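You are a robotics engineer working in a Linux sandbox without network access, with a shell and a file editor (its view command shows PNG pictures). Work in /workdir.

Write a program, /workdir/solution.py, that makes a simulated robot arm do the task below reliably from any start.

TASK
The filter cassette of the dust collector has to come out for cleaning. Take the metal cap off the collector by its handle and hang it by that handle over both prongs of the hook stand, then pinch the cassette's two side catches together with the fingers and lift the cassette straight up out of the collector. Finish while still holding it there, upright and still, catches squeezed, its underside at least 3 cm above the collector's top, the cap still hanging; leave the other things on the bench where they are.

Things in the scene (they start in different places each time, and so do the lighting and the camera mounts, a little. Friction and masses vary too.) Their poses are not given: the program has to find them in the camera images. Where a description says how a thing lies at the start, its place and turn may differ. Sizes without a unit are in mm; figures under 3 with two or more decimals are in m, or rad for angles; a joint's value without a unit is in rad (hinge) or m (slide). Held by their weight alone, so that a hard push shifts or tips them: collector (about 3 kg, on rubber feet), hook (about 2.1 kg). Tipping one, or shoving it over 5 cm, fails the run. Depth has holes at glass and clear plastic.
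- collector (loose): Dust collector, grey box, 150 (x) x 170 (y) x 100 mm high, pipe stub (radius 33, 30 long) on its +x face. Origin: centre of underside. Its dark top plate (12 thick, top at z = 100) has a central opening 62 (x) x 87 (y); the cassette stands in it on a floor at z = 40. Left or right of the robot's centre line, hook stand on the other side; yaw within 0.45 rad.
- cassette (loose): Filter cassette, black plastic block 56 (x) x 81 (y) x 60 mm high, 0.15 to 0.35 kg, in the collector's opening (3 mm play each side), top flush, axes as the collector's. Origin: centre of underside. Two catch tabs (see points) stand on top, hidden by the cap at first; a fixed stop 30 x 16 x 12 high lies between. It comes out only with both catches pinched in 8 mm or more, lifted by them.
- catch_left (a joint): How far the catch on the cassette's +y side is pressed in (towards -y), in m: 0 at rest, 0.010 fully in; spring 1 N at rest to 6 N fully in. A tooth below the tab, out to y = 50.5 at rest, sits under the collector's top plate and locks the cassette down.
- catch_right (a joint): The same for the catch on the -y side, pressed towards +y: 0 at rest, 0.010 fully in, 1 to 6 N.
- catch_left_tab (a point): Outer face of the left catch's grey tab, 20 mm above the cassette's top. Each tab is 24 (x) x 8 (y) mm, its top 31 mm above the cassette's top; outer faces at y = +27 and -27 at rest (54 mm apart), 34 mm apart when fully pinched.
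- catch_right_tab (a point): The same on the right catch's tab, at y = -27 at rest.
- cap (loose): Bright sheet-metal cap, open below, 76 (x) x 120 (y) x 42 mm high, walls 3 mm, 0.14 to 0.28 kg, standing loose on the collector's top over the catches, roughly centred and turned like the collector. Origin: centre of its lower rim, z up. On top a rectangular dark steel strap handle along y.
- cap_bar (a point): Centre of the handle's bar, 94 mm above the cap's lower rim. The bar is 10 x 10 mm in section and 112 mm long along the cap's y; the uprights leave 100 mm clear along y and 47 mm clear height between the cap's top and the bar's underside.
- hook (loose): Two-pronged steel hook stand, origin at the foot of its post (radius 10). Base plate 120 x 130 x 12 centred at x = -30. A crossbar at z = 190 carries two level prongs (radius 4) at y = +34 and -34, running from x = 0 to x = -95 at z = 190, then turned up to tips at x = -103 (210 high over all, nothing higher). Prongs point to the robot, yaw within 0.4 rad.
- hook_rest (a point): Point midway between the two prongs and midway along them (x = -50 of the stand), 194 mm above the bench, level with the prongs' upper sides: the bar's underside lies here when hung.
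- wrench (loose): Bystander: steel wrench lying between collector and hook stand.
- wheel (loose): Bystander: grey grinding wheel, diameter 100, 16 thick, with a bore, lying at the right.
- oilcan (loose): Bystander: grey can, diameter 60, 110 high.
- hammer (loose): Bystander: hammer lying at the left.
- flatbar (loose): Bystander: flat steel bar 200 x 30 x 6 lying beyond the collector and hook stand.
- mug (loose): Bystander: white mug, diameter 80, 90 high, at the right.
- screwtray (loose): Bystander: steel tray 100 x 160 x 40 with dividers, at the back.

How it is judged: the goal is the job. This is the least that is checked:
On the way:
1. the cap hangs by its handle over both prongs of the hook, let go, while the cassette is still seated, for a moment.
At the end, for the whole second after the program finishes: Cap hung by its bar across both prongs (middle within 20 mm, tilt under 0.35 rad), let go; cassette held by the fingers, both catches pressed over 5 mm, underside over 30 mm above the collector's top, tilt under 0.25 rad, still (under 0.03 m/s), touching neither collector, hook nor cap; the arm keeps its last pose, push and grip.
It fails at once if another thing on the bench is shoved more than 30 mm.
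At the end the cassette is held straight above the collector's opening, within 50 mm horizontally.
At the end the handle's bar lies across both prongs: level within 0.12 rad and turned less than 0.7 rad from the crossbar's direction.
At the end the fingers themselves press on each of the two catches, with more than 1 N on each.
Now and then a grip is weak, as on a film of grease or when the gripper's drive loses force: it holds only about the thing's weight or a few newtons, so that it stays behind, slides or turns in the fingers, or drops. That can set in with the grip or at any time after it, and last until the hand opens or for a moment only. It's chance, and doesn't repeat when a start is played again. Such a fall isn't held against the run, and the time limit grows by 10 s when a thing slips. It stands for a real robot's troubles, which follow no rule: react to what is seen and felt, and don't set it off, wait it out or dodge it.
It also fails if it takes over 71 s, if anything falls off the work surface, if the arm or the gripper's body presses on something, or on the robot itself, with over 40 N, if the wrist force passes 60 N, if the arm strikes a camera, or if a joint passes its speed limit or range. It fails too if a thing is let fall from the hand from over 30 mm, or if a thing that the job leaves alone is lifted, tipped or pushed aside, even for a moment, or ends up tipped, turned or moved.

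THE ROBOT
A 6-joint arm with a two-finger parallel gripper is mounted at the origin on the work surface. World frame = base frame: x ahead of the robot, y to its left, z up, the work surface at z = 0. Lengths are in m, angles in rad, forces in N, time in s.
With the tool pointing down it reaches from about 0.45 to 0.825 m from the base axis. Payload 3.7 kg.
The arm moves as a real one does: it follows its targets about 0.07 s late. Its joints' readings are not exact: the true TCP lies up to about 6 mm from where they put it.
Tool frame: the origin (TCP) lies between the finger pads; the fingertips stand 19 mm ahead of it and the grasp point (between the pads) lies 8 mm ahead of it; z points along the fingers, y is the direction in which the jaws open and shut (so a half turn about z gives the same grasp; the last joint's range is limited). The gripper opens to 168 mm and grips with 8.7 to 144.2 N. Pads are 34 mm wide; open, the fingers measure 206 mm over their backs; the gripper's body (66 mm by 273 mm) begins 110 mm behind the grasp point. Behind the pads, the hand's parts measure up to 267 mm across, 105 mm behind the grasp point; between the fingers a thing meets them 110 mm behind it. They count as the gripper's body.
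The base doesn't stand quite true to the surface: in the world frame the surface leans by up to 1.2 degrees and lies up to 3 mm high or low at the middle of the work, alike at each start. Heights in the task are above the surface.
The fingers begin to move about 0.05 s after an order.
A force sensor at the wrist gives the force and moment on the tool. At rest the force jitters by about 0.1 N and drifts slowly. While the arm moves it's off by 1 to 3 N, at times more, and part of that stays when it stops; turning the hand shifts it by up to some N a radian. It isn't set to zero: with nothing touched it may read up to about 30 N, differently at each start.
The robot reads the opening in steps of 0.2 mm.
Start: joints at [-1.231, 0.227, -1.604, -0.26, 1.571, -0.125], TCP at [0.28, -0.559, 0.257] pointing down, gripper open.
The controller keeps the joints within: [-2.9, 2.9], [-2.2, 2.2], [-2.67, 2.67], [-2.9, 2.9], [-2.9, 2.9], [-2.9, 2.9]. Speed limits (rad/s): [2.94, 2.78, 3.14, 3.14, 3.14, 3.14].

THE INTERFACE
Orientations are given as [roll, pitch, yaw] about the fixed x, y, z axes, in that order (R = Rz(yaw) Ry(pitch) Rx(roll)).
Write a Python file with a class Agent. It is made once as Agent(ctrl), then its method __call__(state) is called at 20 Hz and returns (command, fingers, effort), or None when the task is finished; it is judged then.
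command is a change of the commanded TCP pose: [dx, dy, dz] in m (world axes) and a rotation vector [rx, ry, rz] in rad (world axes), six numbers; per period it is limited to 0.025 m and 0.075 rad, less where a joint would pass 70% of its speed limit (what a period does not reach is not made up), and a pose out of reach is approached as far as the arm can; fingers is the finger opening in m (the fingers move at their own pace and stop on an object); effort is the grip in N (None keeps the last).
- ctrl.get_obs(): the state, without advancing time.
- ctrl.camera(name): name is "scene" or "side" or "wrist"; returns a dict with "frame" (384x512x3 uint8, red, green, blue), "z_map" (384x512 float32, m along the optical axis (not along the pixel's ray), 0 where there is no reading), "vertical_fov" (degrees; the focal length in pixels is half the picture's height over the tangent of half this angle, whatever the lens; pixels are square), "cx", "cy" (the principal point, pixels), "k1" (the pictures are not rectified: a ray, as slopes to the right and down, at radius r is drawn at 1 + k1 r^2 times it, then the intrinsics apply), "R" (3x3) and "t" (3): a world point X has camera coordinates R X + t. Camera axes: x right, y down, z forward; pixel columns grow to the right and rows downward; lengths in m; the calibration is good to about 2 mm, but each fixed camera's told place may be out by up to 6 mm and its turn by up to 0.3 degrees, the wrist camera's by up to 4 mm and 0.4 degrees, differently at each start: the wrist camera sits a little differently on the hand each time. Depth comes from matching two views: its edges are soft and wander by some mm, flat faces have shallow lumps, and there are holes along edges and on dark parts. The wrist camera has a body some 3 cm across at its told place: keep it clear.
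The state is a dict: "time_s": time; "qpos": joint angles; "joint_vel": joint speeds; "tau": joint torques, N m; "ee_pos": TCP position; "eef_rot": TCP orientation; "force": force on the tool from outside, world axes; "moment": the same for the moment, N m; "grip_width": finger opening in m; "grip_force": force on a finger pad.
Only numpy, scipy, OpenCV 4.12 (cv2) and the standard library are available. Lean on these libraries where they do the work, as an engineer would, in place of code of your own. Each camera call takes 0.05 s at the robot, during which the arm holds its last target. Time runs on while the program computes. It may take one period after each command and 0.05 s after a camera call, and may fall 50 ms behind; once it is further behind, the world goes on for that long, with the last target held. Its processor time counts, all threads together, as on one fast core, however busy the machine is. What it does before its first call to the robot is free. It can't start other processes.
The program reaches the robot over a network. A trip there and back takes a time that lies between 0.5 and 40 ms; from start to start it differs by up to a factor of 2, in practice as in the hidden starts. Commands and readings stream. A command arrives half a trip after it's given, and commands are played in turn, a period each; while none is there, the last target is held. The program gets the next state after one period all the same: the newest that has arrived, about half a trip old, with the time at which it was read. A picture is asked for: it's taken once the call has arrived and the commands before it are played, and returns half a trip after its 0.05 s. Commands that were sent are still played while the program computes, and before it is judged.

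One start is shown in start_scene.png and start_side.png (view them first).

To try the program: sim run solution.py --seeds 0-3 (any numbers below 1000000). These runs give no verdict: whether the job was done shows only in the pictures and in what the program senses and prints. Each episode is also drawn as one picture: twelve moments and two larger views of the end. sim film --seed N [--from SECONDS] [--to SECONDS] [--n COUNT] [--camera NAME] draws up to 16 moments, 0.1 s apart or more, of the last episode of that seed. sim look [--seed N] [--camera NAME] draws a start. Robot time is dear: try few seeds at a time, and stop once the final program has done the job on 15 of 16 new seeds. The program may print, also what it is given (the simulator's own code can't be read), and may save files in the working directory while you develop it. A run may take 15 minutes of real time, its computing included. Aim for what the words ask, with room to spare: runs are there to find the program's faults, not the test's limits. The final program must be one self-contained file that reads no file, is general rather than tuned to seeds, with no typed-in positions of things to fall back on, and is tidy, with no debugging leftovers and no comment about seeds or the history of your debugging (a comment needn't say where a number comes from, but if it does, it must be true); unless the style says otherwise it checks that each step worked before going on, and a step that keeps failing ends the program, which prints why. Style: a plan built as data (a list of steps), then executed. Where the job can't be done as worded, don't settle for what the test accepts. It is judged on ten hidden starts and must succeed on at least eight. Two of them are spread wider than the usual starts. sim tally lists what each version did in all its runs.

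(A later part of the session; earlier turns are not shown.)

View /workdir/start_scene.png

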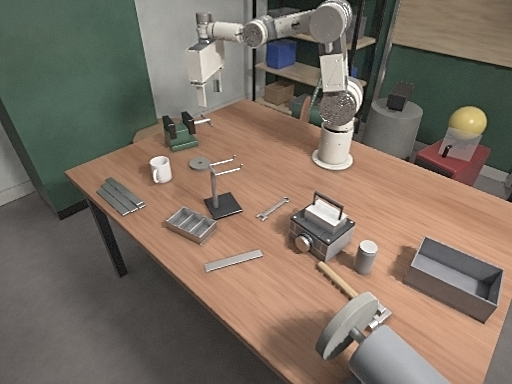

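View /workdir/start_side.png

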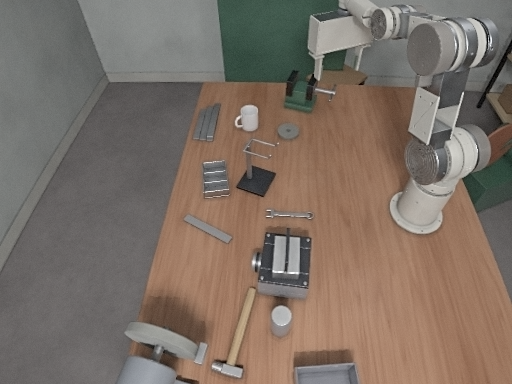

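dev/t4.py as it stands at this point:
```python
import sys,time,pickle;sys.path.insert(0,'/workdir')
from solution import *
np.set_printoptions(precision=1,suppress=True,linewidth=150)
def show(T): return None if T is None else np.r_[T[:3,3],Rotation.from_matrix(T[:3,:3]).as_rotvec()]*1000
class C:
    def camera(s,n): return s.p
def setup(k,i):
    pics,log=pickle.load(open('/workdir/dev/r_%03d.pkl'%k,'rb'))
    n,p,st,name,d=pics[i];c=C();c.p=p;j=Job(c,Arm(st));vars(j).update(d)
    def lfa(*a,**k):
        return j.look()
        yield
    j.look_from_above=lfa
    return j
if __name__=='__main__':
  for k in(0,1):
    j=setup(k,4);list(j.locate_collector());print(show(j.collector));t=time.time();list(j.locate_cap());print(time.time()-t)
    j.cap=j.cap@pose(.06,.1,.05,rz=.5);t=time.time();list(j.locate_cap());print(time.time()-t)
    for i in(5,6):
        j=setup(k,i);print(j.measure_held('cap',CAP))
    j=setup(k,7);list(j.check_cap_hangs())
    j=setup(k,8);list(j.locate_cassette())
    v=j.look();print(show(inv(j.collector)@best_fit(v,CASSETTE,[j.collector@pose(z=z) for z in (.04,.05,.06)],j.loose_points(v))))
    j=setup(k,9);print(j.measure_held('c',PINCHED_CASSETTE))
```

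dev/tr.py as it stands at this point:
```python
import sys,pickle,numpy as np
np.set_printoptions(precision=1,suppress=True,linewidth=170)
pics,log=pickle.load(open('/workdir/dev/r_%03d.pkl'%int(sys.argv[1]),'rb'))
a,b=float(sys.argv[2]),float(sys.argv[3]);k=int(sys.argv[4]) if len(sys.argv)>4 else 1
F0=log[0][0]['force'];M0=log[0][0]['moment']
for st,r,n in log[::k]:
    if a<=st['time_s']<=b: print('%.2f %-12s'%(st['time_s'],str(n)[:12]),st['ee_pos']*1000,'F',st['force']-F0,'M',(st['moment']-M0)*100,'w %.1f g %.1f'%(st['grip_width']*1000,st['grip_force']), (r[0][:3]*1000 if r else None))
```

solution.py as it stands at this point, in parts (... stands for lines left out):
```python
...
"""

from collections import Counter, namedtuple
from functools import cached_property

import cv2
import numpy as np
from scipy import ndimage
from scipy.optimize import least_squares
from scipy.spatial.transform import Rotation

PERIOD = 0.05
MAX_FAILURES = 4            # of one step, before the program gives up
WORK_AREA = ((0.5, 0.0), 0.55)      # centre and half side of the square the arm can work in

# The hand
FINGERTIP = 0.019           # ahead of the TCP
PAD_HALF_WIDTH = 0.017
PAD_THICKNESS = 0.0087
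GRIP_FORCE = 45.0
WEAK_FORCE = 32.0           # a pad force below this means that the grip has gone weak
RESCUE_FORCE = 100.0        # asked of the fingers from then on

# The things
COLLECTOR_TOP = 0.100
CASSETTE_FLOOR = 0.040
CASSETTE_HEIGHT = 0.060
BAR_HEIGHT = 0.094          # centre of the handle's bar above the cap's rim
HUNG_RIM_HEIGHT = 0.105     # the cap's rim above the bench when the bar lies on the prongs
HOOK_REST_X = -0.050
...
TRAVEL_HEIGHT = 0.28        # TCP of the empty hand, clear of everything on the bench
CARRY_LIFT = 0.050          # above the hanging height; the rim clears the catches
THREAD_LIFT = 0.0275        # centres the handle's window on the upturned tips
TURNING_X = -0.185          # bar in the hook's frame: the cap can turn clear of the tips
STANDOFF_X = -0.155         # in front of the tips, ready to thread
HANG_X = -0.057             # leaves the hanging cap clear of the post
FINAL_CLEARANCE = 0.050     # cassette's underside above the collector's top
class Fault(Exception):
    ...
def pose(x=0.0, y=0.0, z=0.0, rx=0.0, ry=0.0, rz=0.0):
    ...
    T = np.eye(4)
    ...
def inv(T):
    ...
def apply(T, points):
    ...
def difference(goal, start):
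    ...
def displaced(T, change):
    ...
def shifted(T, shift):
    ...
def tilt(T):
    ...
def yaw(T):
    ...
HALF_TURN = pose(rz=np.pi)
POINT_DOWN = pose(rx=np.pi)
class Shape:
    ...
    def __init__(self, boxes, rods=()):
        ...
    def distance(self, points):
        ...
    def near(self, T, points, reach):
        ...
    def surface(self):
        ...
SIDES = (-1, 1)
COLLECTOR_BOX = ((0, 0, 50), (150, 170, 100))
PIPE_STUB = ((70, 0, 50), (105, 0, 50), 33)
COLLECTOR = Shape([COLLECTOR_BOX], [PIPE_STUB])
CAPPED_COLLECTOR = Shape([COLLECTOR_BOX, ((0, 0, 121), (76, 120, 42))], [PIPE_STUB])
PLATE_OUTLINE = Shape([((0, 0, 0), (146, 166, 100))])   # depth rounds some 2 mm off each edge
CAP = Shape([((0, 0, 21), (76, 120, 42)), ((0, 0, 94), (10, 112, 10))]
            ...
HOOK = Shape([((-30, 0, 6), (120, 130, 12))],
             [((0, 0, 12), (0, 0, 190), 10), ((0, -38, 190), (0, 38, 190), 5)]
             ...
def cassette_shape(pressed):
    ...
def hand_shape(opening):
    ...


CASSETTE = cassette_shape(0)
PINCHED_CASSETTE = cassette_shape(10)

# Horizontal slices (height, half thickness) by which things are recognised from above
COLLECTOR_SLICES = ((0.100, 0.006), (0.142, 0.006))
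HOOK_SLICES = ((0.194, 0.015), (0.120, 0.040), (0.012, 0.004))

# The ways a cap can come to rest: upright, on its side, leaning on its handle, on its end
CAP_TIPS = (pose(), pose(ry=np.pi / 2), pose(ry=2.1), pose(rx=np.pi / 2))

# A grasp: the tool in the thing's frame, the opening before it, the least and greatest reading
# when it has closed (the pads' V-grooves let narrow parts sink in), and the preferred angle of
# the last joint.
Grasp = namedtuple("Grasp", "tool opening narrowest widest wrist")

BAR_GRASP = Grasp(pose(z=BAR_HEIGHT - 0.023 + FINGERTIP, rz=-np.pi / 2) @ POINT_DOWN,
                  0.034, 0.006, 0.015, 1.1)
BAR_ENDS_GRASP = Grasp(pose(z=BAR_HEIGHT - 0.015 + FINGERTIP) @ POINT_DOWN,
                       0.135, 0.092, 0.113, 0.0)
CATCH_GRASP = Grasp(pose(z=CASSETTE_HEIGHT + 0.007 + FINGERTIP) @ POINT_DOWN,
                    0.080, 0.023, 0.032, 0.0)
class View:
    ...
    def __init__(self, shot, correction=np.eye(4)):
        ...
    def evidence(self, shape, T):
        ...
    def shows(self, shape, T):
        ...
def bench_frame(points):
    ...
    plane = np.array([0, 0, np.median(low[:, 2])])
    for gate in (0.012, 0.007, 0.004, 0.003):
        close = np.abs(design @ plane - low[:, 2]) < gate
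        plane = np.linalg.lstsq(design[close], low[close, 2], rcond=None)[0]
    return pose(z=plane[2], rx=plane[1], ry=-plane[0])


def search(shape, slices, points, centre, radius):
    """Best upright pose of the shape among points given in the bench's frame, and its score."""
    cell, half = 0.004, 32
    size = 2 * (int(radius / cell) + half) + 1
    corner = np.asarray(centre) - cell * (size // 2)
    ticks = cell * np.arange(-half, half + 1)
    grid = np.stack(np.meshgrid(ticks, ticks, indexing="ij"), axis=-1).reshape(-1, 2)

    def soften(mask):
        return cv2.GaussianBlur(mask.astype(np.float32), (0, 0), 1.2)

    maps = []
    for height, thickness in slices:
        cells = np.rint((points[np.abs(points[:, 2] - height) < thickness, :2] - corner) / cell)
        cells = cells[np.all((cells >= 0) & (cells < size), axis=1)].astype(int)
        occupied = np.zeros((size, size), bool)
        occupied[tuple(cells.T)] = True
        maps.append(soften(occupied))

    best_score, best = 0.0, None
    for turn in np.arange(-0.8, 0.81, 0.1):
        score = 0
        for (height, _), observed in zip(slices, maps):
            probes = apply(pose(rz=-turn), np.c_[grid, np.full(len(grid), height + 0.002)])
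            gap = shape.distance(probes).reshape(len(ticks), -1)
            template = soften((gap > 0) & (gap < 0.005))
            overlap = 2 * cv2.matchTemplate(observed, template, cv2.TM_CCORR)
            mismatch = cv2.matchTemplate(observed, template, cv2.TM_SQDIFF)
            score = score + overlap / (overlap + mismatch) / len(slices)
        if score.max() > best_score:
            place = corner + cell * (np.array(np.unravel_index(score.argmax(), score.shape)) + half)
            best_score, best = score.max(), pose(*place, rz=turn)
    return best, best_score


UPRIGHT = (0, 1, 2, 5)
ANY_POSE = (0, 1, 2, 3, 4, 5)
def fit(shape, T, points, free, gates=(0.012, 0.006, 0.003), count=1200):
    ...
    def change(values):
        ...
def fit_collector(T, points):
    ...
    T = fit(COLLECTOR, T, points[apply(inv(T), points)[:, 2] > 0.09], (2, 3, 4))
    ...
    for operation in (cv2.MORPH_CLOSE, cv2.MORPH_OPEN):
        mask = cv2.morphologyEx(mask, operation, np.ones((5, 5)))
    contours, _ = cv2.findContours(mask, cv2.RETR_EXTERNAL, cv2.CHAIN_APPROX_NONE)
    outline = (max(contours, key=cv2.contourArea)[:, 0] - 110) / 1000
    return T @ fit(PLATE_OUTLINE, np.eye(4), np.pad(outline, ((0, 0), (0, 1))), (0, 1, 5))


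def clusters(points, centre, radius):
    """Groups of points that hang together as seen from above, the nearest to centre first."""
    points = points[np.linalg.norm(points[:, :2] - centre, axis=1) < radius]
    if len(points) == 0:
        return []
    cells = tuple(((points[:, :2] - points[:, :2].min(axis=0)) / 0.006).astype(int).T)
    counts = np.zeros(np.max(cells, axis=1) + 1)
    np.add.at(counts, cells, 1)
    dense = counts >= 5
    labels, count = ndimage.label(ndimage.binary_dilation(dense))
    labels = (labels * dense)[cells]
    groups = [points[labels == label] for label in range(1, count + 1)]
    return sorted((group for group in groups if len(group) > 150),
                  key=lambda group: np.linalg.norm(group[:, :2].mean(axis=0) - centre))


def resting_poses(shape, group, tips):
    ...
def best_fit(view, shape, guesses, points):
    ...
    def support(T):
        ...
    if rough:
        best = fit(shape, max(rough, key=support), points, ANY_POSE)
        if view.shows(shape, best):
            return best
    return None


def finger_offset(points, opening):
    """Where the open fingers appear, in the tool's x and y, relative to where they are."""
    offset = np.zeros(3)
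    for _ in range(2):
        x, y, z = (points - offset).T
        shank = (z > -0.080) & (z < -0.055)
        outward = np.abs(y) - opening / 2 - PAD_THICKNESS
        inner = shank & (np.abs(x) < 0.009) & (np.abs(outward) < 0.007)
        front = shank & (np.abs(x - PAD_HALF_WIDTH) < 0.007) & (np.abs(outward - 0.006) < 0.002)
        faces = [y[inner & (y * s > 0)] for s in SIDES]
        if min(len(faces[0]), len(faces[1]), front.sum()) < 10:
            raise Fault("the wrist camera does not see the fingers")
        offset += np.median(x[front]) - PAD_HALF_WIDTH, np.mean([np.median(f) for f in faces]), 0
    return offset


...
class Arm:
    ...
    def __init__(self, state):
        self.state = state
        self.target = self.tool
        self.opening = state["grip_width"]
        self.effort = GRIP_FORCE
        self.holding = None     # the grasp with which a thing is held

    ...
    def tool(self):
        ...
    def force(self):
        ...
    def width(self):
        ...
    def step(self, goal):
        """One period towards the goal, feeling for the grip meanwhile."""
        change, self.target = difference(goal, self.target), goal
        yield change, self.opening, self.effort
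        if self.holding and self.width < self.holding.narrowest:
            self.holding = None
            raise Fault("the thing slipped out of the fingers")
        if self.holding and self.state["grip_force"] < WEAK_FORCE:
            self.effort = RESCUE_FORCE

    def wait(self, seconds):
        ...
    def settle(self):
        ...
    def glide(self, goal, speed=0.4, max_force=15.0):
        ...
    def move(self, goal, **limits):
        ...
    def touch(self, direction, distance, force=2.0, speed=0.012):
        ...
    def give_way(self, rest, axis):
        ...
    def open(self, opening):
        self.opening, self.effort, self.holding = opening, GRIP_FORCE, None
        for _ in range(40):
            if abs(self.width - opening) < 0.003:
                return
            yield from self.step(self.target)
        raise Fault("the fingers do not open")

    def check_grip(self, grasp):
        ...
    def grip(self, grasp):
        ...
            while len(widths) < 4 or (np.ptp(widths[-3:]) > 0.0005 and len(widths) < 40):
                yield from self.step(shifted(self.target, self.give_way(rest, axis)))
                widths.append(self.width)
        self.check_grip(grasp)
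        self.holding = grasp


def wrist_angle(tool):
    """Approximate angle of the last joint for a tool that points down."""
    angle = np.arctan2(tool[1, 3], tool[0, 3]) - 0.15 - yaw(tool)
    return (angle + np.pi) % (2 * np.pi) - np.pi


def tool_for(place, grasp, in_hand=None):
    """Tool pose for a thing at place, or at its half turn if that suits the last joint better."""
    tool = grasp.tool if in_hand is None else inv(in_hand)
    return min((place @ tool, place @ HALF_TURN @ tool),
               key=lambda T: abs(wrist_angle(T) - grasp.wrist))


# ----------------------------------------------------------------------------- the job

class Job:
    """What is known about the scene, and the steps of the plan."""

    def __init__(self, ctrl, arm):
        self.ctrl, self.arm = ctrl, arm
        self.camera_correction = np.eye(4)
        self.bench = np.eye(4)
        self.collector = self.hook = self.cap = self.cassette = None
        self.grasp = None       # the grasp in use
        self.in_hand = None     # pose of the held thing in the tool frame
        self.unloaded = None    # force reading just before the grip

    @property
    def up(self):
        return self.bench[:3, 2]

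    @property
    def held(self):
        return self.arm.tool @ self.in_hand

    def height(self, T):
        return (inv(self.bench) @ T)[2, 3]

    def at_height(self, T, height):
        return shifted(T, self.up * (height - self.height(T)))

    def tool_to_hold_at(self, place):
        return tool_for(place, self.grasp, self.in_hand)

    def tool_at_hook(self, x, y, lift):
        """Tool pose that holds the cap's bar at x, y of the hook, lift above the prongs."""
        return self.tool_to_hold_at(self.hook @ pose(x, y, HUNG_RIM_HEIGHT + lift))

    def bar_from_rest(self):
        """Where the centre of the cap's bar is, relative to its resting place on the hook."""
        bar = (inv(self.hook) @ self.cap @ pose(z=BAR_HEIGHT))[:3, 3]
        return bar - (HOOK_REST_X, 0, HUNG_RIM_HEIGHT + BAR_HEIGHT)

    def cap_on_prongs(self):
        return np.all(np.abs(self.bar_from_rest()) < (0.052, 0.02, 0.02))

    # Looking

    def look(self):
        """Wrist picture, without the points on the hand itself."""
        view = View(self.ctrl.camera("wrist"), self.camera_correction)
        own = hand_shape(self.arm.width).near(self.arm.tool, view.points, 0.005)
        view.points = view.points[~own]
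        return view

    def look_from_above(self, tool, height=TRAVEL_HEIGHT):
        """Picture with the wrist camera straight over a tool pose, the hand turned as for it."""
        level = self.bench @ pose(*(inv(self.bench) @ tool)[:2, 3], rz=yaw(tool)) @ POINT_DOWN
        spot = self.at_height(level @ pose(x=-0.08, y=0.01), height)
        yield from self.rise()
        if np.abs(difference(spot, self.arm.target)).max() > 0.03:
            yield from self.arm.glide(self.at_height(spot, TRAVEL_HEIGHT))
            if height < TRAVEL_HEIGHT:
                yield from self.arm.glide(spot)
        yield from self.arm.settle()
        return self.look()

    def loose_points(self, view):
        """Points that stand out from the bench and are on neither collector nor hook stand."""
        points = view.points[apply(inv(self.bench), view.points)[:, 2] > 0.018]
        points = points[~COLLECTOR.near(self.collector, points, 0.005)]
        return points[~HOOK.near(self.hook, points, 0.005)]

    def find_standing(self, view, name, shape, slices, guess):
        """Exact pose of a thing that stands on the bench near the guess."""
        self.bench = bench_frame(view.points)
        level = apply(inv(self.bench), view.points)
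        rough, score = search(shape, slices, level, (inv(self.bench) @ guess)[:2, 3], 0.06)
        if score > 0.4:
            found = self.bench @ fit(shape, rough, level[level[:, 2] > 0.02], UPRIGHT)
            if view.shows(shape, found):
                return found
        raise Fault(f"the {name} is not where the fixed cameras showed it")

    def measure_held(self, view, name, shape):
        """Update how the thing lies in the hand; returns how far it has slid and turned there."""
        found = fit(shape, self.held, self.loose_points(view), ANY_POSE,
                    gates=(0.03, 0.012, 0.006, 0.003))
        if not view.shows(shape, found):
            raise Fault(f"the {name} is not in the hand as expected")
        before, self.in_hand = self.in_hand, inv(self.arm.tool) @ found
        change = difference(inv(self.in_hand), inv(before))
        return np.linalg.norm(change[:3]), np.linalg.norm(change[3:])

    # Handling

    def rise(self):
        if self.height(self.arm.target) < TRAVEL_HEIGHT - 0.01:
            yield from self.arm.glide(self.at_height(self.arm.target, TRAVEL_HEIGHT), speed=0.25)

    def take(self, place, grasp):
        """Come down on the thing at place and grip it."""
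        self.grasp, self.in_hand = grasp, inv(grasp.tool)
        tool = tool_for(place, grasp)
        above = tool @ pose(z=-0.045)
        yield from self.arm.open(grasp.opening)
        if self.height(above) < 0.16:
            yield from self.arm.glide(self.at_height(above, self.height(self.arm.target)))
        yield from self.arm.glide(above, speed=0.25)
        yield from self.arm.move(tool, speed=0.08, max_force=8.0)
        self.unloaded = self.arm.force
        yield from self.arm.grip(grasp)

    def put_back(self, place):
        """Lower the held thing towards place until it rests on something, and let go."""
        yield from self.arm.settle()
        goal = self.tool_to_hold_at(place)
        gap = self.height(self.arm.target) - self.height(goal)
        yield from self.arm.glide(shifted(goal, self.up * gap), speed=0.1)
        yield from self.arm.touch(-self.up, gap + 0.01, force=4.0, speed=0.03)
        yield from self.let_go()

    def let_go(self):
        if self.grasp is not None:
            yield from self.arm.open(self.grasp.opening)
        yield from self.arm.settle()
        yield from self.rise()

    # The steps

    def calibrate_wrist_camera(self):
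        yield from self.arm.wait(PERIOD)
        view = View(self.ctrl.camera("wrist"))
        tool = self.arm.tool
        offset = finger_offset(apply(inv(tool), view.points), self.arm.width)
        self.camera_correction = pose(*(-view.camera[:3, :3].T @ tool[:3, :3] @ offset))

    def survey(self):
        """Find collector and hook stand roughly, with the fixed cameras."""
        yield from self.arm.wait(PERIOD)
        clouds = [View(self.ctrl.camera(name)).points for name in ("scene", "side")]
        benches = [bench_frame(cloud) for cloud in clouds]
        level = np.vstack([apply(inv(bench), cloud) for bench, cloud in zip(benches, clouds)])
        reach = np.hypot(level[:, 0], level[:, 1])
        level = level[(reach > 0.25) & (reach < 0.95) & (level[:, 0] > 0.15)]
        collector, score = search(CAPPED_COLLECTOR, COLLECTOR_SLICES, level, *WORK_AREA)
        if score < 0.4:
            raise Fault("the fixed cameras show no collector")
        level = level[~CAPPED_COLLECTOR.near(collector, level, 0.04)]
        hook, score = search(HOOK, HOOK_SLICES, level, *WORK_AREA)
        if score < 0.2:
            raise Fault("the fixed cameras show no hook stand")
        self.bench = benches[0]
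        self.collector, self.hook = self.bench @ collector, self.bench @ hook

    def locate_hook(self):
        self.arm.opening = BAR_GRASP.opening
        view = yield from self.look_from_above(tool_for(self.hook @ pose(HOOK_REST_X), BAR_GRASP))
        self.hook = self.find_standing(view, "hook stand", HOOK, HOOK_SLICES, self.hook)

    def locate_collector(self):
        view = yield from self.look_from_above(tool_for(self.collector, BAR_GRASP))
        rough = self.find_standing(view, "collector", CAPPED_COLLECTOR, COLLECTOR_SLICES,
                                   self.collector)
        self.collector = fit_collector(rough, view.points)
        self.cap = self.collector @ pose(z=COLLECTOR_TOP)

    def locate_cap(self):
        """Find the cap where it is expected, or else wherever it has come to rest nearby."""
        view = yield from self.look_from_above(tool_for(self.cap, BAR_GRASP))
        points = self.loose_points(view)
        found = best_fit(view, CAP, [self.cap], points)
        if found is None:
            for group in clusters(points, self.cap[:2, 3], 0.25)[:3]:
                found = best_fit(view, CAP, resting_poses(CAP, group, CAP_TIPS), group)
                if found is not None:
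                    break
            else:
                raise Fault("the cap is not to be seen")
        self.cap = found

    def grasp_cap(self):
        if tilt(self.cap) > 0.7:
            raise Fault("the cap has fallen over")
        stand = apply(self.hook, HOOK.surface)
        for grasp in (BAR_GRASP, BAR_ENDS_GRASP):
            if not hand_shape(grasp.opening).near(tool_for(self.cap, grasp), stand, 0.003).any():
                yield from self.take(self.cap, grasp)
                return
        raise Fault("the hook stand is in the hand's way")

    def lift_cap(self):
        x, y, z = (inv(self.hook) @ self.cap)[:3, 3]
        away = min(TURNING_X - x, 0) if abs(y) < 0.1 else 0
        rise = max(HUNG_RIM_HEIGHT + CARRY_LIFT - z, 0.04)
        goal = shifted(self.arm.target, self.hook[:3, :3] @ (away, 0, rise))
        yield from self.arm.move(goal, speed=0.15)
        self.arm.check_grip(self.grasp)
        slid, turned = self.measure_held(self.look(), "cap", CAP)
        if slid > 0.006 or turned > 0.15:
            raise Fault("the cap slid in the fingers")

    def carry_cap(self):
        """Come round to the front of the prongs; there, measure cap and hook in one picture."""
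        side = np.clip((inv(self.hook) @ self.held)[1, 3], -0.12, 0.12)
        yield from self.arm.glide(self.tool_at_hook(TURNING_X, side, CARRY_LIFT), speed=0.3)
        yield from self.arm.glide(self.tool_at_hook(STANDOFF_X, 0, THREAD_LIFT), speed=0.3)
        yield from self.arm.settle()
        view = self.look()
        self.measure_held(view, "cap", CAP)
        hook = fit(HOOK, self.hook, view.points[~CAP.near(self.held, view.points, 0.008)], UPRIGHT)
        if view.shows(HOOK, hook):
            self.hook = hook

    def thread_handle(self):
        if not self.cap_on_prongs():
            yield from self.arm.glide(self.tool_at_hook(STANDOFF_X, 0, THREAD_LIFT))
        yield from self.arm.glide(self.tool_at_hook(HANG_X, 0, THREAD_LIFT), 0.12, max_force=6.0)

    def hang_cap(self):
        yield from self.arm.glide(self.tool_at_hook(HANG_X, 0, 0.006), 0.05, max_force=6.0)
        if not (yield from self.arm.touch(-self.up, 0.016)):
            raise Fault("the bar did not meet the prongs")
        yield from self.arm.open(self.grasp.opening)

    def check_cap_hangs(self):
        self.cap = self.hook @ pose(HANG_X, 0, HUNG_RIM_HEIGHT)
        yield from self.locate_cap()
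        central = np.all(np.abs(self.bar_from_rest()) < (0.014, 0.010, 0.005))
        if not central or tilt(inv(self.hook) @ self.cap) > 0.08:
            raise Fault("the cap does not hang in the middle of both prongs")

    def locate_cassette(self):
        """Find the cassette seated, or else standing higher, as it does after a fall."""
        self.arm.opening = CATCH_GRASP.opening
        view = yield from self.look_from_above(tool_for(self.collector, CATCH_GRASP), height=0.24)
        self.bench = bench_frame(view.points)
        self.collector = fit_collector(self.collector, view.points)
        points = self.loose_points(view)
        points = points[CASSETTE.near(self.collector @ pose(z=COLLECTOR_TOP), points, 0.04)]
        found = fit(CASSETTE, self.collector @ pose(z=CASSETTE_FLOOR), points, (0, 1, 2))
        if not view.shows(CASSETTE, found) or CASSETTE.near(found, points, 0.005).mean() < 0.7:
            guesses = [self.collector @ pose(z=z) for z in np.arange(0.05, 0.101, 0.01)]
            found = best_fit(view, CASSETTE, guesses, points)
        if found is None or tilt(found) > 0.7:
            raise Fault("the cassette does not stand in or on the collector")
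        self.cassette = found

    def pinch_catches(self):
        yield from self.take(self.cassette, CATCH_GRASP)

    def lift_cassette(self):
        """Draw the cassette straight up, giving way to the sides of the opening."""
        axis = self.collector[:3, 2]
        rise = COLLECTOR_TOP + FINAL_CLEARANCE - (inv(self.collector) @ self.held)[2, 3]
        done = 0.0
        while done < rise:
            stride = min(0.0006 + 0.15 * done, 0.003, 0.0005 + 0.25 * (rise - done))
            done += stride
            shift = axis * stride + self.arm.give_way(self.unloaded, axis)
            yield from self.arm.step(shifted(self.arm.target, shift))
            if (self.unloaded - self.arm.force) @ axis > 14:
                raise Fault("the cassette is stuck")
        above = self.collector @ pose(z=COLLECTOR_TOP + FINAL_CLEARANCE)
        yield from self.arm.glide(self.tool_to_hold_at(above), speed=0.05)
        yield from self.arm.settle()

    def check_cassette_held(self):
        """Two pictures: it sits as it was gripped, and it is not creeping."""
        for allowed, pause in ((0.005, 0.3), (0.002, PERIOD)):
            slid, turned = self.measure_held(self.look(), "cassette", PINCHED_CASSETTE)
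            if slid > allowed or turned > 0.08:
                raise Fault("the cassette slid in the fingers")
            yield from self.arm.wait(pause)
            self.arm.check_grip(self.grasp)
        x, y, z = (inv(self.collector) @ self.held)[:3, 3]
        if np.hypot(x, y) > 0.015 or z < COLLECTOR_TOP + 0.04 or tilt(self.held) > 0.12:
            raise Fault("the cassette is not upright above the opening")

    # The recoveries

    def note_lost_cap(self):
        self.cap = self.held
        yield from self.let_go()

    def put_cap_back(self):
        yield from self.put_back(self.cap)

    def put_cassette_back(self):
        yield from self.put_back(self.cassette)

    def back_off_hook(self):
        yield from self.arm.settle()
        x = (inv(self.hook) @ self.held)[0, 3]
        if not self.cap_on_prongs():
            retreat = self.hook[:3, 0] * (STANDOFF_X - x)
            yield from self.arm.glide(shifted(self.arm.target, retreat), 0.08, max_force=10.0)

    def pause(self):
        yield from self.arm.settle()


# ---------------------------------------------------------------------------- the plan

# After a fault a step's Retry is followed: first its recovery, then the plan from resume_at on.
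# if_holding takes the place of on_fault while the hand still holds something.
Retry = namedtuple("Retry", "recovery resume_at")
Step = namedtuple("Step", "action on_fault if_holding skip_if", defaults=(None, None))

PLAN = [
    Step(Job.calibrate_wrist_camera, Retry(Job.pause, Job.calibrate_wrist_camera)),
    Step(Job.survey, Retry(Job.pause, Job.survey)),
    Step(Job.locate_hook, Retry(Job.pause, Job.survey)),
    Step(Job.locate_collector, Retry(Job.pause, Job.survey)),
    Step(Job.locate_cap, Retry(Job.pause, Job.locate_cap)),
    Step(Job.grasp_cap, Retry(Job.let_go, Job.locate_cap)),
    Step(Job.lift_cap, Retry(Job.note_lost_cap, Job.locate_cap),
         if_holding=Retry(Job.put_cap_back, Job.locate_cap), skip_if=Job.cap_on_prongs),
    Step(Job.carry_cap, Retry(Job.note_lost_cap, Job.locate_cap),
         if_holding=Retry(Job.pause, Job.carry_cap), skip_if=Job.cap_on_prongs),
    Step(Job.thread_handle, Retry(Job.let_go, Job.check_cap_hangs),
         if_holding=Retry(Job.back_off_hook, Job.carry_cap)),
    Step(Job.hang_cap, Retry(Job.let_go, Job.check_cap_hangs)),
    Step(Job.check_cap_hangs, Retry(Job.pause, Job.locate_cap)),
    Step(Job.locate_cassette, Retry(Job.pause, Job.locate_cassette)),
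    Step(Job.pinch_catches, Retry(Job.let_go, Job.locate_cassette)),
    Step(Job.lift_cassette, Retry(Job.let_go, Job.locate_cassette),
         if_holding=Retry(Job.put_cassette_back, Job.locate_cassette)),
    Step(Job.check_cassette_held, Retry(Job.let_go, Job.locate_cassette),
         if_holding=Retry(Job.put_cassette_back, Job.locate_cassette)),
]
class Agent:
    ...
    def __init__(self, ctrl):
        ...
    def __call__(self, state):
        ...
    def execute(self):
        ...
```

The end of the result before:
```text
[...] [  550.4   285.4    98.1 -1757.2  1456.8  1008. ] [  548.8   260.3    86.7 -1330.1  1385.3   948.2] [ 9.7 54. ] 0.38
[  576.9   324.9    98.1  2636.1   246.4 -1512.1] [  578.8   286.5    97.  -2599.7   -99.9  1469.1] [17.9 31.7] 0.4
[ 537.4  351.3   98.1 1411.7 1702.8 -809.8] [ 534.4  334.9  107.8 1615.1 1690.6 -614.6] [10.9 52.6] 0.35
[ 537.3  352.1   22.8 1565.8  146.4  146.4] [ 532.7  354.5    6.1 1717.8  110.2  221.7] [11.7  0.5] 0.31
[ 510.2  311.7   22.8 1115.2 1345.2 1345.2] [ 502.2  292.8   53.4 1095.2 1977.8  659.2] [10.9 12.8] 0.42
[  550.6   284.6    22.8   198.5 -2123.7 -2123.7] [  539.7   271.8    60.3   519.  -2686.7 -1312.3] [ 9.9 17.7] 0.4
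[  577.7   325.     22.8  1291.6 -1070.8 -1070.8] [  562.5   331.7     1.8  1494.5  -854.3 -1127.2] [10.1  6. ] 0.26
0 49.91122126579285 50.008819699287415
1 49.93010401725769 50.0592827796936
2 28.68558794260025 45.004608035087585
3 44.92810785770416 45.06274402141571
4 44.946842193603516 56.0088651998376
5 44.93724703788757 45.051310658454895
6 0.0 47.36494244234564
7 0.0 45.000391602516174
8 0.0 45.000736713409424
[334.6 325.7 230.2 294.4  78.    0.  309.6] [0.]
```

```bash
cd /workdir/dev; python3 - <<'E'
import pickle,numpy as np
for k in(2,4):
  pics,log=pickle.load(open('r_%03d.pkl'%k,'rb'))
  print(k,[(round(st['time_s'],2),n,round(st['grip_force'],1),round(st['grip_width']*1000,1)) for st,r,n in log if n in('lift_cap','carry_cap','thread_handle','lift_cassette','check_cassette_held') and abs(st['grip_force']-45)>1.5])
E
cd /workdir; python3 - <<'E'
s=open('solution.py').read()
def rep(a,b,n=1):
    global s
    assert s.count(a)>=1,a
    s=s.replace(a,b)
def cut(a,b,new):
    global s
    i=s.index(a);j=s.index(b,i);s=s[:i]+new+s[j:]
rep("WEAK_FORCE = 32.0 ","WEAK_FORCE = 38.0 ")
rep("RESCUE_FORCE = 100.0        # asked of the fingers from then on\n","")
rep("        self.effort = GRIP_FORCE\n","")
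rep("self.opening, self.effort\n","self.opening, GRIP_FORCE\n")
rep('''        if self.holding and self.state["grip_force"] < WEAK_FORCE:
            self.effort = RESCUE_FORCE
''','')
rep("self.opening, self.effort, self.holding = opening, GRIP_FORCE, None","self.opening, self.holding = opening, None")
rep("from scipy import ndimage\n","")
rep("from scipy.spatial.transform","from scipy.spatial import cKDTree\nfrom scipy.spatial.transform")
cut("# The ways a cap can come","# A grasp:","")
rep('''HOOK_SLICES = ((0.194, 0.015), (0.120, 0.040), (0.012, 0.004))
''','''HOOK_SLICES = ((0.194, 0.015), (0.120, 0.040), (0.012, 0.004))
CAP_SLICES = ((0.042, 0.004), (0.099, 0.006))
CASSETTE_SLICES = ((0.060, 0.003), (0.091, 0.005))
''')
rep('''def search(shape, slices, points, centre, radius):
    """Best upright pose of the shape among points given in the bench's frame, and its score."""''','''def search(shape, slices, points, centre, radius, max_turn=0.8):
    """Pose on the plane z = 0 at which the shape best matches the points, and its score (0 to 1)."""''')
rep("np.arange(-0.8, 0.81, 0.1)","np.arange(-max_turn, max_turn + 0.01, 0.1)")
cut("def clusters(","def finger_offset(",'''def flat_patches(points, count):
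    """Frames, z upward, on the largest flat and roughly level patches among the points."""
    random = np.random.default_rng(0)
    for _ in range(count):
        if len(points) < 200:
            return
        tree, patches = cKDTree(points), []
        for point in points[random.choice(len(points), 40)]:
            patch = points[tree.query(point, 150)[1]]
            for _ in range(2):
                normal = np.linalg.eigh(np.cov(patch.T))[1][:, 0]
                mask = np.abs((points - patch.mean(axis=0)) @ normal) < 0.002
                mask &= np.linalg.norm(points - point, axis=1) < 0.09
                if mask.sum() < 100 or abs(normal[2]) < np.cos(MAX_TILT):
                    break
                patch = points[mask]
            else:
                patches.append((mask, normal * np.sign(normal[2])))
        if not patches:
            return
        mask, normal = max(patches, key=lambda found: found[0].sum())
        turn = Rotation.align_vectors([normal], [(0, 0, 1)])[0].as_rotvec()
        yield pose(*points[mask].mean(axis=0), *turn)
        points = points[~mask]


def find_loose(view, shape, slices, points):
    """Pose of a thing that stands, perhaps askew, with the face of its first slice up; or None."""
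    for patch in flat_patches(points, 5):
        ground = patch @ pose(z=-slices[0][0])
        rough, score = search(shape, slices, apply(inv(ground), points), (0, 0), 0.06, np.pi / 2)
        if score > 0.45:
            found = fit(shape, ground @ rough, points, ANY_POSE, gates=(0.006, 0.003))
            if view.shows(shape, found):
                return found
    return None


''')
rep("MAX_FAILURES = 4 ","MAX_TILT = 0.8              # of a fallen thing that can still be gripped from above\nMAX_FAILURES = 4 ")
rep('''def tool_for(''','''def within_reach(tool):
    """Whether the elbow can take up the distance from shoulder to wrist, with some to spare."""
    crossing = tool[:3, 3] - HAND_LENGTH * tool[:3, 2]
    across = pose(rz=bearing(crossing))[:3, 1]
    link = np.cross(tool[:3, 2], across)
    wrist = crossing - WRIST_LINK * link / np.linalg.norm(link) - SHOULDER_OFFSET * across
    return ELBOW_SPAN[0] < np.linalg.norm(wrist - (0, 0, SHOULDER_HEIGHT)) < ELBOW_SPAN[1]


def leaning(tool, angle):
    """The tool pose with the hand leaning away from the base by the angle."""
    return displaced(tool, np.r_[0, 0, 0, pose(rz=bearing(tool[:3, 3]))[:3, 1] * angle])


def tool_for(''')
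rep('''def wrist_angle(tool):
    """Approximate angle of the last joint for a tool that points down."""
    angle = np.arctan2(tool[1, 3], tool[0, 3]) - 0.15 - yaw(tool)
    return (angle + np.pi) % (2 * np.pi) - np.pi
''','''def bearing(point):
    """Angle of the first joint that brings the wrist over the point."""
    return np.arctan2(point[1], point[0]) - np.arcsin(SHOULDER_OFFSET / np.hypot(*point[:2]))


def wrist_angle(tool):
    """Angle of the last joint for a tool that points about down."""
    return (bearing(tool[:3, 3]) - yaw(tool) + np.pi) % (2 * np.pi) - np.pi
''')
rep('''# The hand
''','''# The arm
SHOULDER_HEIGHT = 0.310
SHOULDER_OFFSET = 0.078     # of the arm's plane from the base axis
ELBOW_SPAN = (0.160, 0.650)
WRIST_LINK = 0.230
HAND_LENGTH = 0.294         # from the last joint but one to the TCP

# The hand
''')
cut("    def take(self","    def let_go(",'''    def take(self, place, grasp, lean=0.0):
        """Come down on the thing at place and grip it."""
        square = tool_for(place, grasp)
        tool = leaning(square, lean)
        above = tool @ pose(z=-0.045)
        # The pads turn the thing square to themselves; only a lean about the jaws' axis remains.
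        remaining = difference(tool, square)[3:] @ tool[:3, 1]
        self.grasp, self.in_hand = grasp, inv(grasp.tool @ pose(ry=remaining))
        self.taken_at = tool
        yield from self.arm.open(grasp.opening)
        if self.height(above) < 0.16:
            yield from self.arm.glide(self.at_height(above, self.height(self.arm.target)))
        yield from self.arm.glide(above, speed=0.25)
        yield from self.arm.move(tool, speed=0.08, max_force=8.0)
        self.unloaded = self.arm.force
        yield from self.arm.grip(grasp)

    def set_down(self, tool):
        """Lower the hand towards a pose until the held thing rests on something, and let go."""
        yield from self.arm.settle()
        gap = self.height(self.arm.target) - self.height(tool)
        yield from self.arm.glide(shifted(tool, self.up * gap), speed=0.1)
        yield from self.arm.touch(-self.up, gap + 0.005, force=4.0, speed=0.03)
        yield from self.let_go()

''')
rep('''        self.unloaded = None ''','''        self.taken_at = None    # tool pose of that grasp
        self.unloaded = None ''')
rep("yield from self.put_back(self.cap)","yield from self.set_down(self.taken_at)")
rep("yield from self.put_back(self.cassette)","yield from self.set_down(self.tool_to_hold_at(self.cassette))")
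cut("    def locate_cap(self","    def lift_cap(",'''    def locate_cap(self):
        """Find the cap at or near the place where it was last known to be."""
        view = yield from self.look_from_above(tool_for(self.cap, BAR_GRASP))
        points = self.loose_points(view)
        points = points[np.linalg.norm(points[:, :2] - self.cap[:2, 3], axis=1) < 0.25]
        found = find_loose(view, CAP, CAP_SLICES, points)
        if found is None:
            raise Fault("no upright cap is to be seen; it may have fallen over")
        self.cap = found

    def grasp_cap(self):
        """Grip the bar squarely if possible; a fallen cap may need its ends, or a leaning hand."""
        obstacles = np.vstack([apply(self.hook, HOOK.surface),
                               apply(self.collector, COLLECTOR.surface)])
        for lean in (0.0, 0.15, -0.15, 0.3, -0.3, 0.45, -0.45):
            for grasp in (BAR_GRASP, BAR_ENDS_GRASP):
                tool = leaning(tool_for(self.cap, grasp), lean)
                if within_reach(tool) and not hand_shape(grasp.opening).near(tool, obstacles, 0.004).any():
                    yield from self.take(self.cap, grasp, lean)
                    return
        raise Fault("the hand cannot get at the cap's handle")

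''')
cut('''        found = fit(CASSETTE, self.collector @ pose(z=CASSETTE_FLOOR)''',"        self.cassette = found",'''        found = fit(CASSETTE, self.collector @ pose(z=CASSETTE_FLOOR), points, (0, 1, 2))
        raised = (inv(self.collector) @ found)[2, 3] > CASSETTE_FLOOR + 0.007
        if raised or not view.shows(CASSETTE, found) or CASSETTE.near(found, points, 0.005).mean() < 0.7:
            found = find_loose(view, CASSETTE, CASSETTE_SLICES, points)
        if found is None:
            raise Fault("the cassette does not stand in or on the collector")
''')
open('solution.py','w').write(s)
E
cd dev; cat > t7.py <<'E'
from t4 import *
import solution as S
os=S.search
def srch(*a):
    r=os(*a);print('      score %.2f'%r[1],end='');return r
S.search=srch
import glob
for k in range(len(glob.glob('r_*.pkl'))):
    pics,log=pickle.load(open('r_%03d.pkl'%k,'rb'))
    for i,p in enumerate(pics):
        if p[3] in('locate_cap','check_cap_hangs') and p[4]['cap'] is not None and np.abs(p[2]['grip_force'])<1:
            j=setup(k,i);t=time.time()
            try: list(j.locate_cap())
            except Fault as f: print(k,i,f);continue
            dt=time.time()-t
            def take(pl,g,lean): print('grasp',g.opening,lean);return;yield
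            j.take=take
            print(' ',k,i,show(j.cap),np.array(j.look().evidence(CAP,j.cap))*100,j.bar_from_rest()*1000,'%.2f s'%dt,end=' ')
            try:list(j.grasp_cap())
            except Fault as f: print(f)
        if p[3]=='locate_cassette':
            j=setup(k,i);list(j.locate_cassette());print(' cassette',k,i,show(inv(j.collector)@j.cassette))
E
OMP_NUM_THREADS=1 python3 t7.py | sed 's/np.float64//g'
```

```text
2 [(9.03, 'lift_cap', 35.7, 9.3), (9.07, 'lift_cap', 29.5, 9.6), (9.12, 'lift_cap', 28.8, 9.6), (9.18, 'lift_cap', 28.7, 9.6), (9.22, 'lift_cap', 28.7, 9.6), (9.28, 'lift_cap', 28.7, 9.6), (9.32, 'lift_cap', 28.7, 9.6), (9.38, 'lift_cap', 28.7, 9.6), (9.43, 'lift_cap', 28.7, 9.6), (9.47, 'lift_cap', 28.7, 9.6), (9.53, 'lift_cap', 28.7, 9.6), (9.57, 'lift_cap', 28.7, 9.6), (9.62, 'lift_cap', 28.7, 9.6), (9.68, 'lift_cap', 28.7, 9.6), (9.72, 'lift_cap', 28.7, 9.6), (9.78, 'carry_cap', 28.7, 9.6), (9.98, 'carry_cap', 28.7, 9.6), (10.03, 'carry_cap', 28.7, 9.6), (10.08, 'carry_cap', 28.7, 9.6), (10.13, 'carry_cap', 28.7, 9.6), (10.18, 'carry_cap', 28.7, 9.6), (10.23, 'carry_cap', 28.7, 9.6), (10.28, 'carry_cap', 28.7, 9.6), (10.33, 'carry_cap', 28.7, 9.6), (10.38, 'carry_cap', 28.7, 9.6), (10.43, 'carry_cap', 28.7, 9.6), (10.48, 'carry_cap', 28.7, 9.6), (10.53, 'carry_cap', 28.7, 9.6), (10.58, 'carry_cap', 28.7, 9.6), (10.63, 'carry_cap', 28.7, 9.6), (10.68, 'carry_cap', 28.7, 9.6), (10.73, 'carry_cap', 28.7, 9.6), (10.78, 'carry_cap', 28.7, 9.6), (10.83, 'carry_cap', 28.7, 9.6), (10.88, 'carry_cap', 28.7, 9.6), (10.93, 'carry_cap', 28.7, 9.6), (10.98, 'carry_cap', 28.7, 9.6), (11.03, 'carry_cap', 28.7, 9.6), (11.08, 'carry_cap', 28.7, 9.6), (11.13, 'carry_cap', 28.7, 9.6), (11.18, 'carry_cap', 28.7, 9.6), (11.23, 'carry_cap', 28.7, 9.6), (11.28, 'carry_cap', 28.7, 9.6), (11.33, 'carry_cap', 28.7, 9.6), (11.38, 'carry_cap', 28.7, 9.6), (11.43, 'carry_cap', 28.7, 9.6), (11.48, 'carry_cap', 28.7, 9.6), (11.53, 'carry_cap', 28.7, 9.6), (11.58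, 'carry_cap', 28.7, 9.6), (11.63, 'carry_cap', 28.7, 9.6), (11.68, 'carry_cap', 28.7, 9.6), (11.73, 'carry_cap', 28.7, 9.6), (11.78, 'carry_cap', 28.7, 9.6), (11.83, 'carry_cap', 28.7, 9.6), (11.88, 'carry_cap', 28.7, 9.6), (11.93, 'carry_cap', 28.7, 9.6), (11.98, 'carry_cap', 28.7, 9.6), (12.03, 'carry_cap', 28.7, 9.6), (12.08, 'carry_cap', 28.7, 9.6), (12.13, 'carry_cap', 28.7, 9.6), (12.18, 'carry_cap', 28.7, 9.6), (12.23, 'carry_cap', 28.7, 9.6), (12.28, 'thread_handle', 28.7, 9.6), (12.5, 'thread_handle', 28.7, 9.6), (12.55, 'thread_handle', 28.7, 9.6), (12.6, 'thread_handle', 28.7, 9.6), (12.65, 'thread_handle', 28.7, 9.6), (12.7, 'thread_handle', 28.7, 9.6), (12.75, 'thread_handle', 28.7, 9.6), (12.8, 'thread_handle', 28.7, 9.6), (12.85, 'thread_handle', 28.7, 9.6), (12.9, 'thread_handle', 28.7, 9.6), (12.95, 'thread_handle', 28.7, 9.6), (13.0, 'thread_handle', 28.7, 9.6), (13.05, 'thread_handle', 28.7, 9.6), (13.1, 'thread_handle', 28.7, 9.6), (13.15, 'thread_handle', 28.7, 9.6), (13.2, 'thread_handle', 28.7, 9.6), (13.25, 'thread_handle', 28.7, 9.6), (13.3, 'thread_handle', 28.7, 9.6), (13.35, 'thread_handle', 28.7, 9.6), (13.4, 'thread_handle', 28.7, 9.6), (13.45, 'thread_handle', 28.7, 9.6), (13.5, 'thread_handle', 28.7, 9.6), (13.55, 'thread_handle', 28.7, 9.6), (13.6, 'thread_handle', 28.7, 9.6), (13.65, 'thread_handle', 28.7, 9.6), (13.7, 'thread_handle', 28.7, 9.6), (13.75, 'thread_handle', 28.7, 9.6), (13.8, 'thread_handle', 28.7, 9.6), (13.85, 'thread_handle', 28.7, 9.6), (13.9, 'thread_handle', 28.7, 9.6), (13.95, 'thread_handle', 28.7, 9.6)]
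4 [(9.33, 'lift_cap', 55.8, 8.6), (9.38, 'lift_cap', 55.8, 8.6), (9.43, 'lift_cap', 55.8, 8.6), (9.48, 'lift_cap', 56.0, 8.6), (9.53, 'lift_cap', 56.0, 8.6), (9.58, 'lift_cap', 56.0, 8.6), (9.63, 'lift_cap', 56.0, 8.6), (9.68, 'lift_cap', 56.0, 8.6), (9.73, 'lift_cap', 56.0, 8.6), (9.78, 'lift_cap', 56.0, 8.6), (9.83, 'lift_cap', 56.0, 8.6), (9.88, 'lift_cap', 56.0, 8.6), (9.93, 'lift_cap', 56.0, 8.6), (9.98, 'lift_cap', 56.0, 8.6), (10.03, 'lift_cap', 56.0, 8.6), (10.08, 'lift_cap', 56.0, 8.6), (10.13, 'lift_cap', 56.0, 8.6), (10.18, 'carry_cap', 56.0, 8.6), (10.41, 'carry_cap', 56.0, 8.6), (10.46, 'carry_cap', 56.0, 8.6), (10.51, 'carry_cap', 56.0, 8.6), (10.56, 'carry_cap', 56.0, 8.6), (10.61, 'carry_cap', 56.0, 8.6), (10.66, 'carry_cap', 56.0, 8.6), (10.71, 'carry_cap', 56.0, 8.6), (10.76, 'carry_cap', 56.0, 8.6), (10.81, 'carry_cap', 56.0, 8.6), (10.86, 'carry_cap', 56.0, 8.6), (10.91, 'carry_cap', 56.0, 8.6), (10.96, 'carry_cap', 56.0, 8.6), (11.01, 'carry_cap', 56.0, 8.6), (11.06, 'carry_cap', 56.0, 8.6), (11.11, 'carry_cap', 56.0, 8.6), (11.16, 'carry_cap', 56.0, 8.6), (11.21, 'carry_cap', 56.0, 8.6), (11.26, 'carry_cap', 56.0, 8.6), (11.31, 'carry_cap', 56.0, 8.6), (11.36, 'carry_cap', 56.0, 8.6), (11.41, 'carry_cap', 56.0, 8.6), (11.46, 'carry_cap', 56.0, 8.6), (11.51, 'carry_cap', 56.0, 8.6), (11.56, 'carry_cap', 56.0, 8.6), (11.61, 'carry_cap', 56.0, 8.6), (11.66, 'carry_cap', 56.0, 8.6), (11.71, 'carry_cap', 56.0, 8.6), (11.76, 'carry_cap', 56.0, 8.6), (11.81, 'carry_cap', 56.0, 8.6), (11.86, 'carry_cap', 56.0, 8.6), (11.91, 'carry_cap', 56.0, 8.6), (11.96, 'carry_cap', 56.0, 8.6), (12.01, 'carry_cap', 56.0, 8.6), (12.06, 'carry_cap', 56.0, 8.6), (12.11, 'carry_cap', 56.0, 8.6), (12.16, 'carry_cap', 56.0, 8.6), (12.21, 'carry_cap', 56.0, 8.6), (12.26, 'carry_cap', 56.0, 8.6), (12.31, 'carry_cap', 56.0, 8.6), (12.36, 'carry_cap', 56.0, 8.6), (12.41, 'carry_cap', 56.0, 8.6), (12.46, 'carry_cap', 56.0, 8.6), (12.51, 'carry_cap', 56.0, 8.6), (12.56, 'carry_cap',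 56.0, 8.6), (12.61, 'carry_cap', 56.0, 8.6), (12.66, 'carry_cap', 56.0, 8.6), (12.71, 'carry_cap', 56.0, 8.6), (12.76, 'carry_cap', 56.0, 8.6), (12.81, 'carry_cap', 56.0, 8.6), (12.86, 'carry_cap', 56.0, 8.6), (12.91, 'carry_cap', 56.0, 8.6), (12.96, 'carry_cap', 56.0, 8.6), (13.01, 'carry_cap', 56.0, 8.6), (13.06, 'carry_cap', 56.0, 8.6), (13.11, 'carry_cap', 56.0, 8.6), (13.16, 'carry_cap', 56.0, 8.6), (13.21, 'carry_cap', 56.0, 8.6), (13.26, 'carry_cap', 56.0, 8.6), (13.31, 'carry_cap', 56.0, 8.6), (13.36, 'carry_cap', 56.0, 8.6), (13.41, 'carry_cap', 56.0, 8.6), (13.46, 'carry_cap', 56.0, 8.6), (13.51, 'carry_cap', 56.0, 8.6), (13.56, 'carry_cap', 56.0, 8.6), (13.61, 'carry_cap', 56.0, 8.6), (13.66, 'thread_handle', 56.0, 8.6), (13.87, 'thread_handle', 56.0, 8.6), (13.92, 'thread_handle', 56.0, 8.6), (13.97, 'thread_handle', 56.0, 8.6), (14.02, 'thread_handle', 56.0, 8.6), (14.07, 'thread_handle', 56.0, 8.6), (14.12, 'thread_handle', 56.0, 8.6), (14.17, 'thread_handle', 56.0, 8.6), (14.22, 'thread_handle', 56.0, 8.6), (14.27, 'thread_handle', 56.0, 8.6), (14.32, 'thread_handle', 56.0, 8.6), (14.37, 'thread_handle', 56.0, 8.6), (14.42, 'thread_handle', 56.0, 8.6), (14.47, 'thread_handle', 56.0, 8.6), (14.52, 'thread_handle', 56.0, 8.6), (14.57, 'thread_handle', 56.0, 8.6), (14.62, 'thread_handle', 56.0, 8.6), (14.67, 'thread_handle', 56.0, 8.6), (14.72, 'thread_handle', 56.0, 8.6), (14.77, 'thread_handle', 56.0, 8.6), (14.82, 'thread_handle', 56.0, 8.6), (14.87, 'thread_handle', 56.0, 8.6), (14.92, 'thread_handle', 56.0, 8.6), (14.97, 'thread_handle', 56.0, 8.6), (15.02, 'thread_handle', 56.0, 8.6), (15.07, 'thread_handle', 56.0, 8.6), (15.12, 'thread_handle', 56.0, 8.6), (15.17, 'thread_handle', 56.0, 8.6), (15.22, 'thread_handle', 56.0, 8.6), (15.27, 'thread_handle', 56.0, 8.6)]
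      score 0.47      score 0.110 7 no upright cap is to be seen; it may have fallen over
 cassette 0 8 [ 0.5  0.9 40.   0.  -0.  -0. ]
1 7 no upright cap is to be seen; it may have fallen over
 cassette 1 8 [-2.1  0.4 40.  -0.  -0.   0. ]
      score 0.93  2 5 [ 598.3  153.4  101.3    3.9   -6.8 -322.7] [36.6  0.7] [-24.1 267.3  -5. ] 0.25 s grasp 0.034 0.0
      score 0.90  2 8 [ 522.8 -102.7  105.     1.9   -5.9 -360.5] [29.5  0.3] [-6.4  1.1  0.1] 0.24 s grasp 0.034 0.0
 cassette 2 9 [-0.6  0.4 40.   0.   0.   0. ]
      score 0.90  3 5 [ 474.3 -119.5  103.     4.7   -7.9   49. ] [37.4  0.3] [  77.3 -277.4   -3.6] 0.24 s grasp 0.034 0.0
      score 0.89  3 8 [ 467.8  168.6  107.7    2.5  -10.5 -257.6] [28.9  0.4] [-5.4 -0.9  0.2] 0.24 s grasp 0.034 0.0
 cassette 3 9 [-1.9 -0.6 39.8 -0.   0.   0. ]
      score 0.92  4 5 [ 581.   285.1   98.4    5.2   -8.  -312.9] [36.6  1. ] [-32.9 536.1  -6.7] 0.26 s grasp 0.034 0.0
      score 0.89  4 8 [ 469.1 -240.3  101.8    5.6  -12.1 -250. ] [29.6  0.4] [-7.5 -0.5  0.2] 0.25 s grasp 0.034 0.0
 cassette 4 9 [-0.5  1.3 40.   0.   0.   0. ]
      score 0.91  5 5 [ 493.3 -105.   100.1    2.4   -8.9 -210. ] [37.   0.9] [  16.4 -384.5   -4.1] 0.24 s grasp 0.034 0.0
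      score 0.89  5 8 [ 609.5  262.6  106.1    2.9   -7.7 -369.9] [28.2  0.7] [-5.9  0.4  0.2] 0.25 s grasp 0.034 0.0
 cassette 5 9 [ 1.6  0.3 39.9 -0.  -0.  -0. ]
      score 0.92  6 5 [ 580.9  284.7   98.5    3.8   -9.3 -312.2] [37.   0.8] [-34.7 535.5  -6.5] 0.24 s grasp 0.034 0.0
      score 0.91  6 6 [ 581.9  284.    98.4    3.5   -9.7 -314.9] [37.2  0.7] [-33.6 535.   -6.6] 0.24 s grasp 0.034 0.0
      score 0.90  6 9 [ 471.4 -240.2  101.9    5.6   -8.6 -253.1] [29.6  0.4] [-4.8 -0.6 -0.4] 0.22 s grasp 0.034 0.0
 cassette 6 10 [-0.2  1.  40.  -0.   0.  -0. ]
      score 0.90 cassette 6 12 [ 1.4 -2.5 59.5 -2.5 -1.  -8.4]
      score 0.91  7 5 [ 493.4 -103.9  100.2    2.1   -7.3 -209.6] [37.8  0.5] [  16.3 -383.6   -4. ] 0.22 s grasp 0.034 0.0
      score 0.91  7 6 [ 492.8 -102.6  100.2    3.3   -7.4 -204.5] [37.9  0.5] [  15.3 -382.7   -4.1] 0.23 s grasp 0.034 0.0
      score 0.89  7 8 [ 531.5  304.8   13.9  224.8  -21.9 -131.1] [40.6  0.3] [-89.7  -8.8 -93.8] 0.22 s grasp 0.135 -0.15
      score 0.88  7 9 [ 530.1  304.8   13.9  225.   -21.8 -114.4] [38.1  0.3] [-90.8  -9.3 -93.7] 0.23 s grasp 0.135 -0.15
      score 0.89  7 10 [ 530.5  304.6   13.9  223.   -23.4 -112.5] [38.5  0.2] [-90.5  -9.3 -93.7] 0.22 s grasp 0.135 -0.15
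      score 0.90  7 11 [ 530.1  304.    13.8  224.5  -22.5 -127.9] [37.9  0.6] [-90.7 -10.1 -93.9] 0.23 s grasp 0.135 -0.15
      score 0.92  8 5 [ 465.7 -143.3  100.9    3.6   -8.3  360.5] [36.7  0.6] [ 110.9 -469.    -3.2] 0.23 s grasp 0.034 0.0
      score 0.89  8 7 [347.6  53.7  -0.9   6.7  -8.4  43.7] [42.3  0.6] [ -21.5 -281.2 -104.6] 0.22 s grasp 0.034 0.15
      score 0.88  8 8 [349.8  54.   -0.4   5.2 -11.2  45.2] [38.1  0.5] [ -19.5 -280.7 -104.2] 0.22 s grasp 0.034 0.15
      score 0.87  8 9 [352.4  53.9  -0.5   5.5  -9.6  44.2] [37.8  0. ] [ -16.8 -280.6 -104.2] 0.23 s grasp 0.034 0.15
      score 0.86  8 10 [352.7  53.5  -0.5   2.9 -10.5  47.3] [38.7  0.9] [ -16.6 -280.8 -104.2] 0.23 s grasp 0.034 0.15
```

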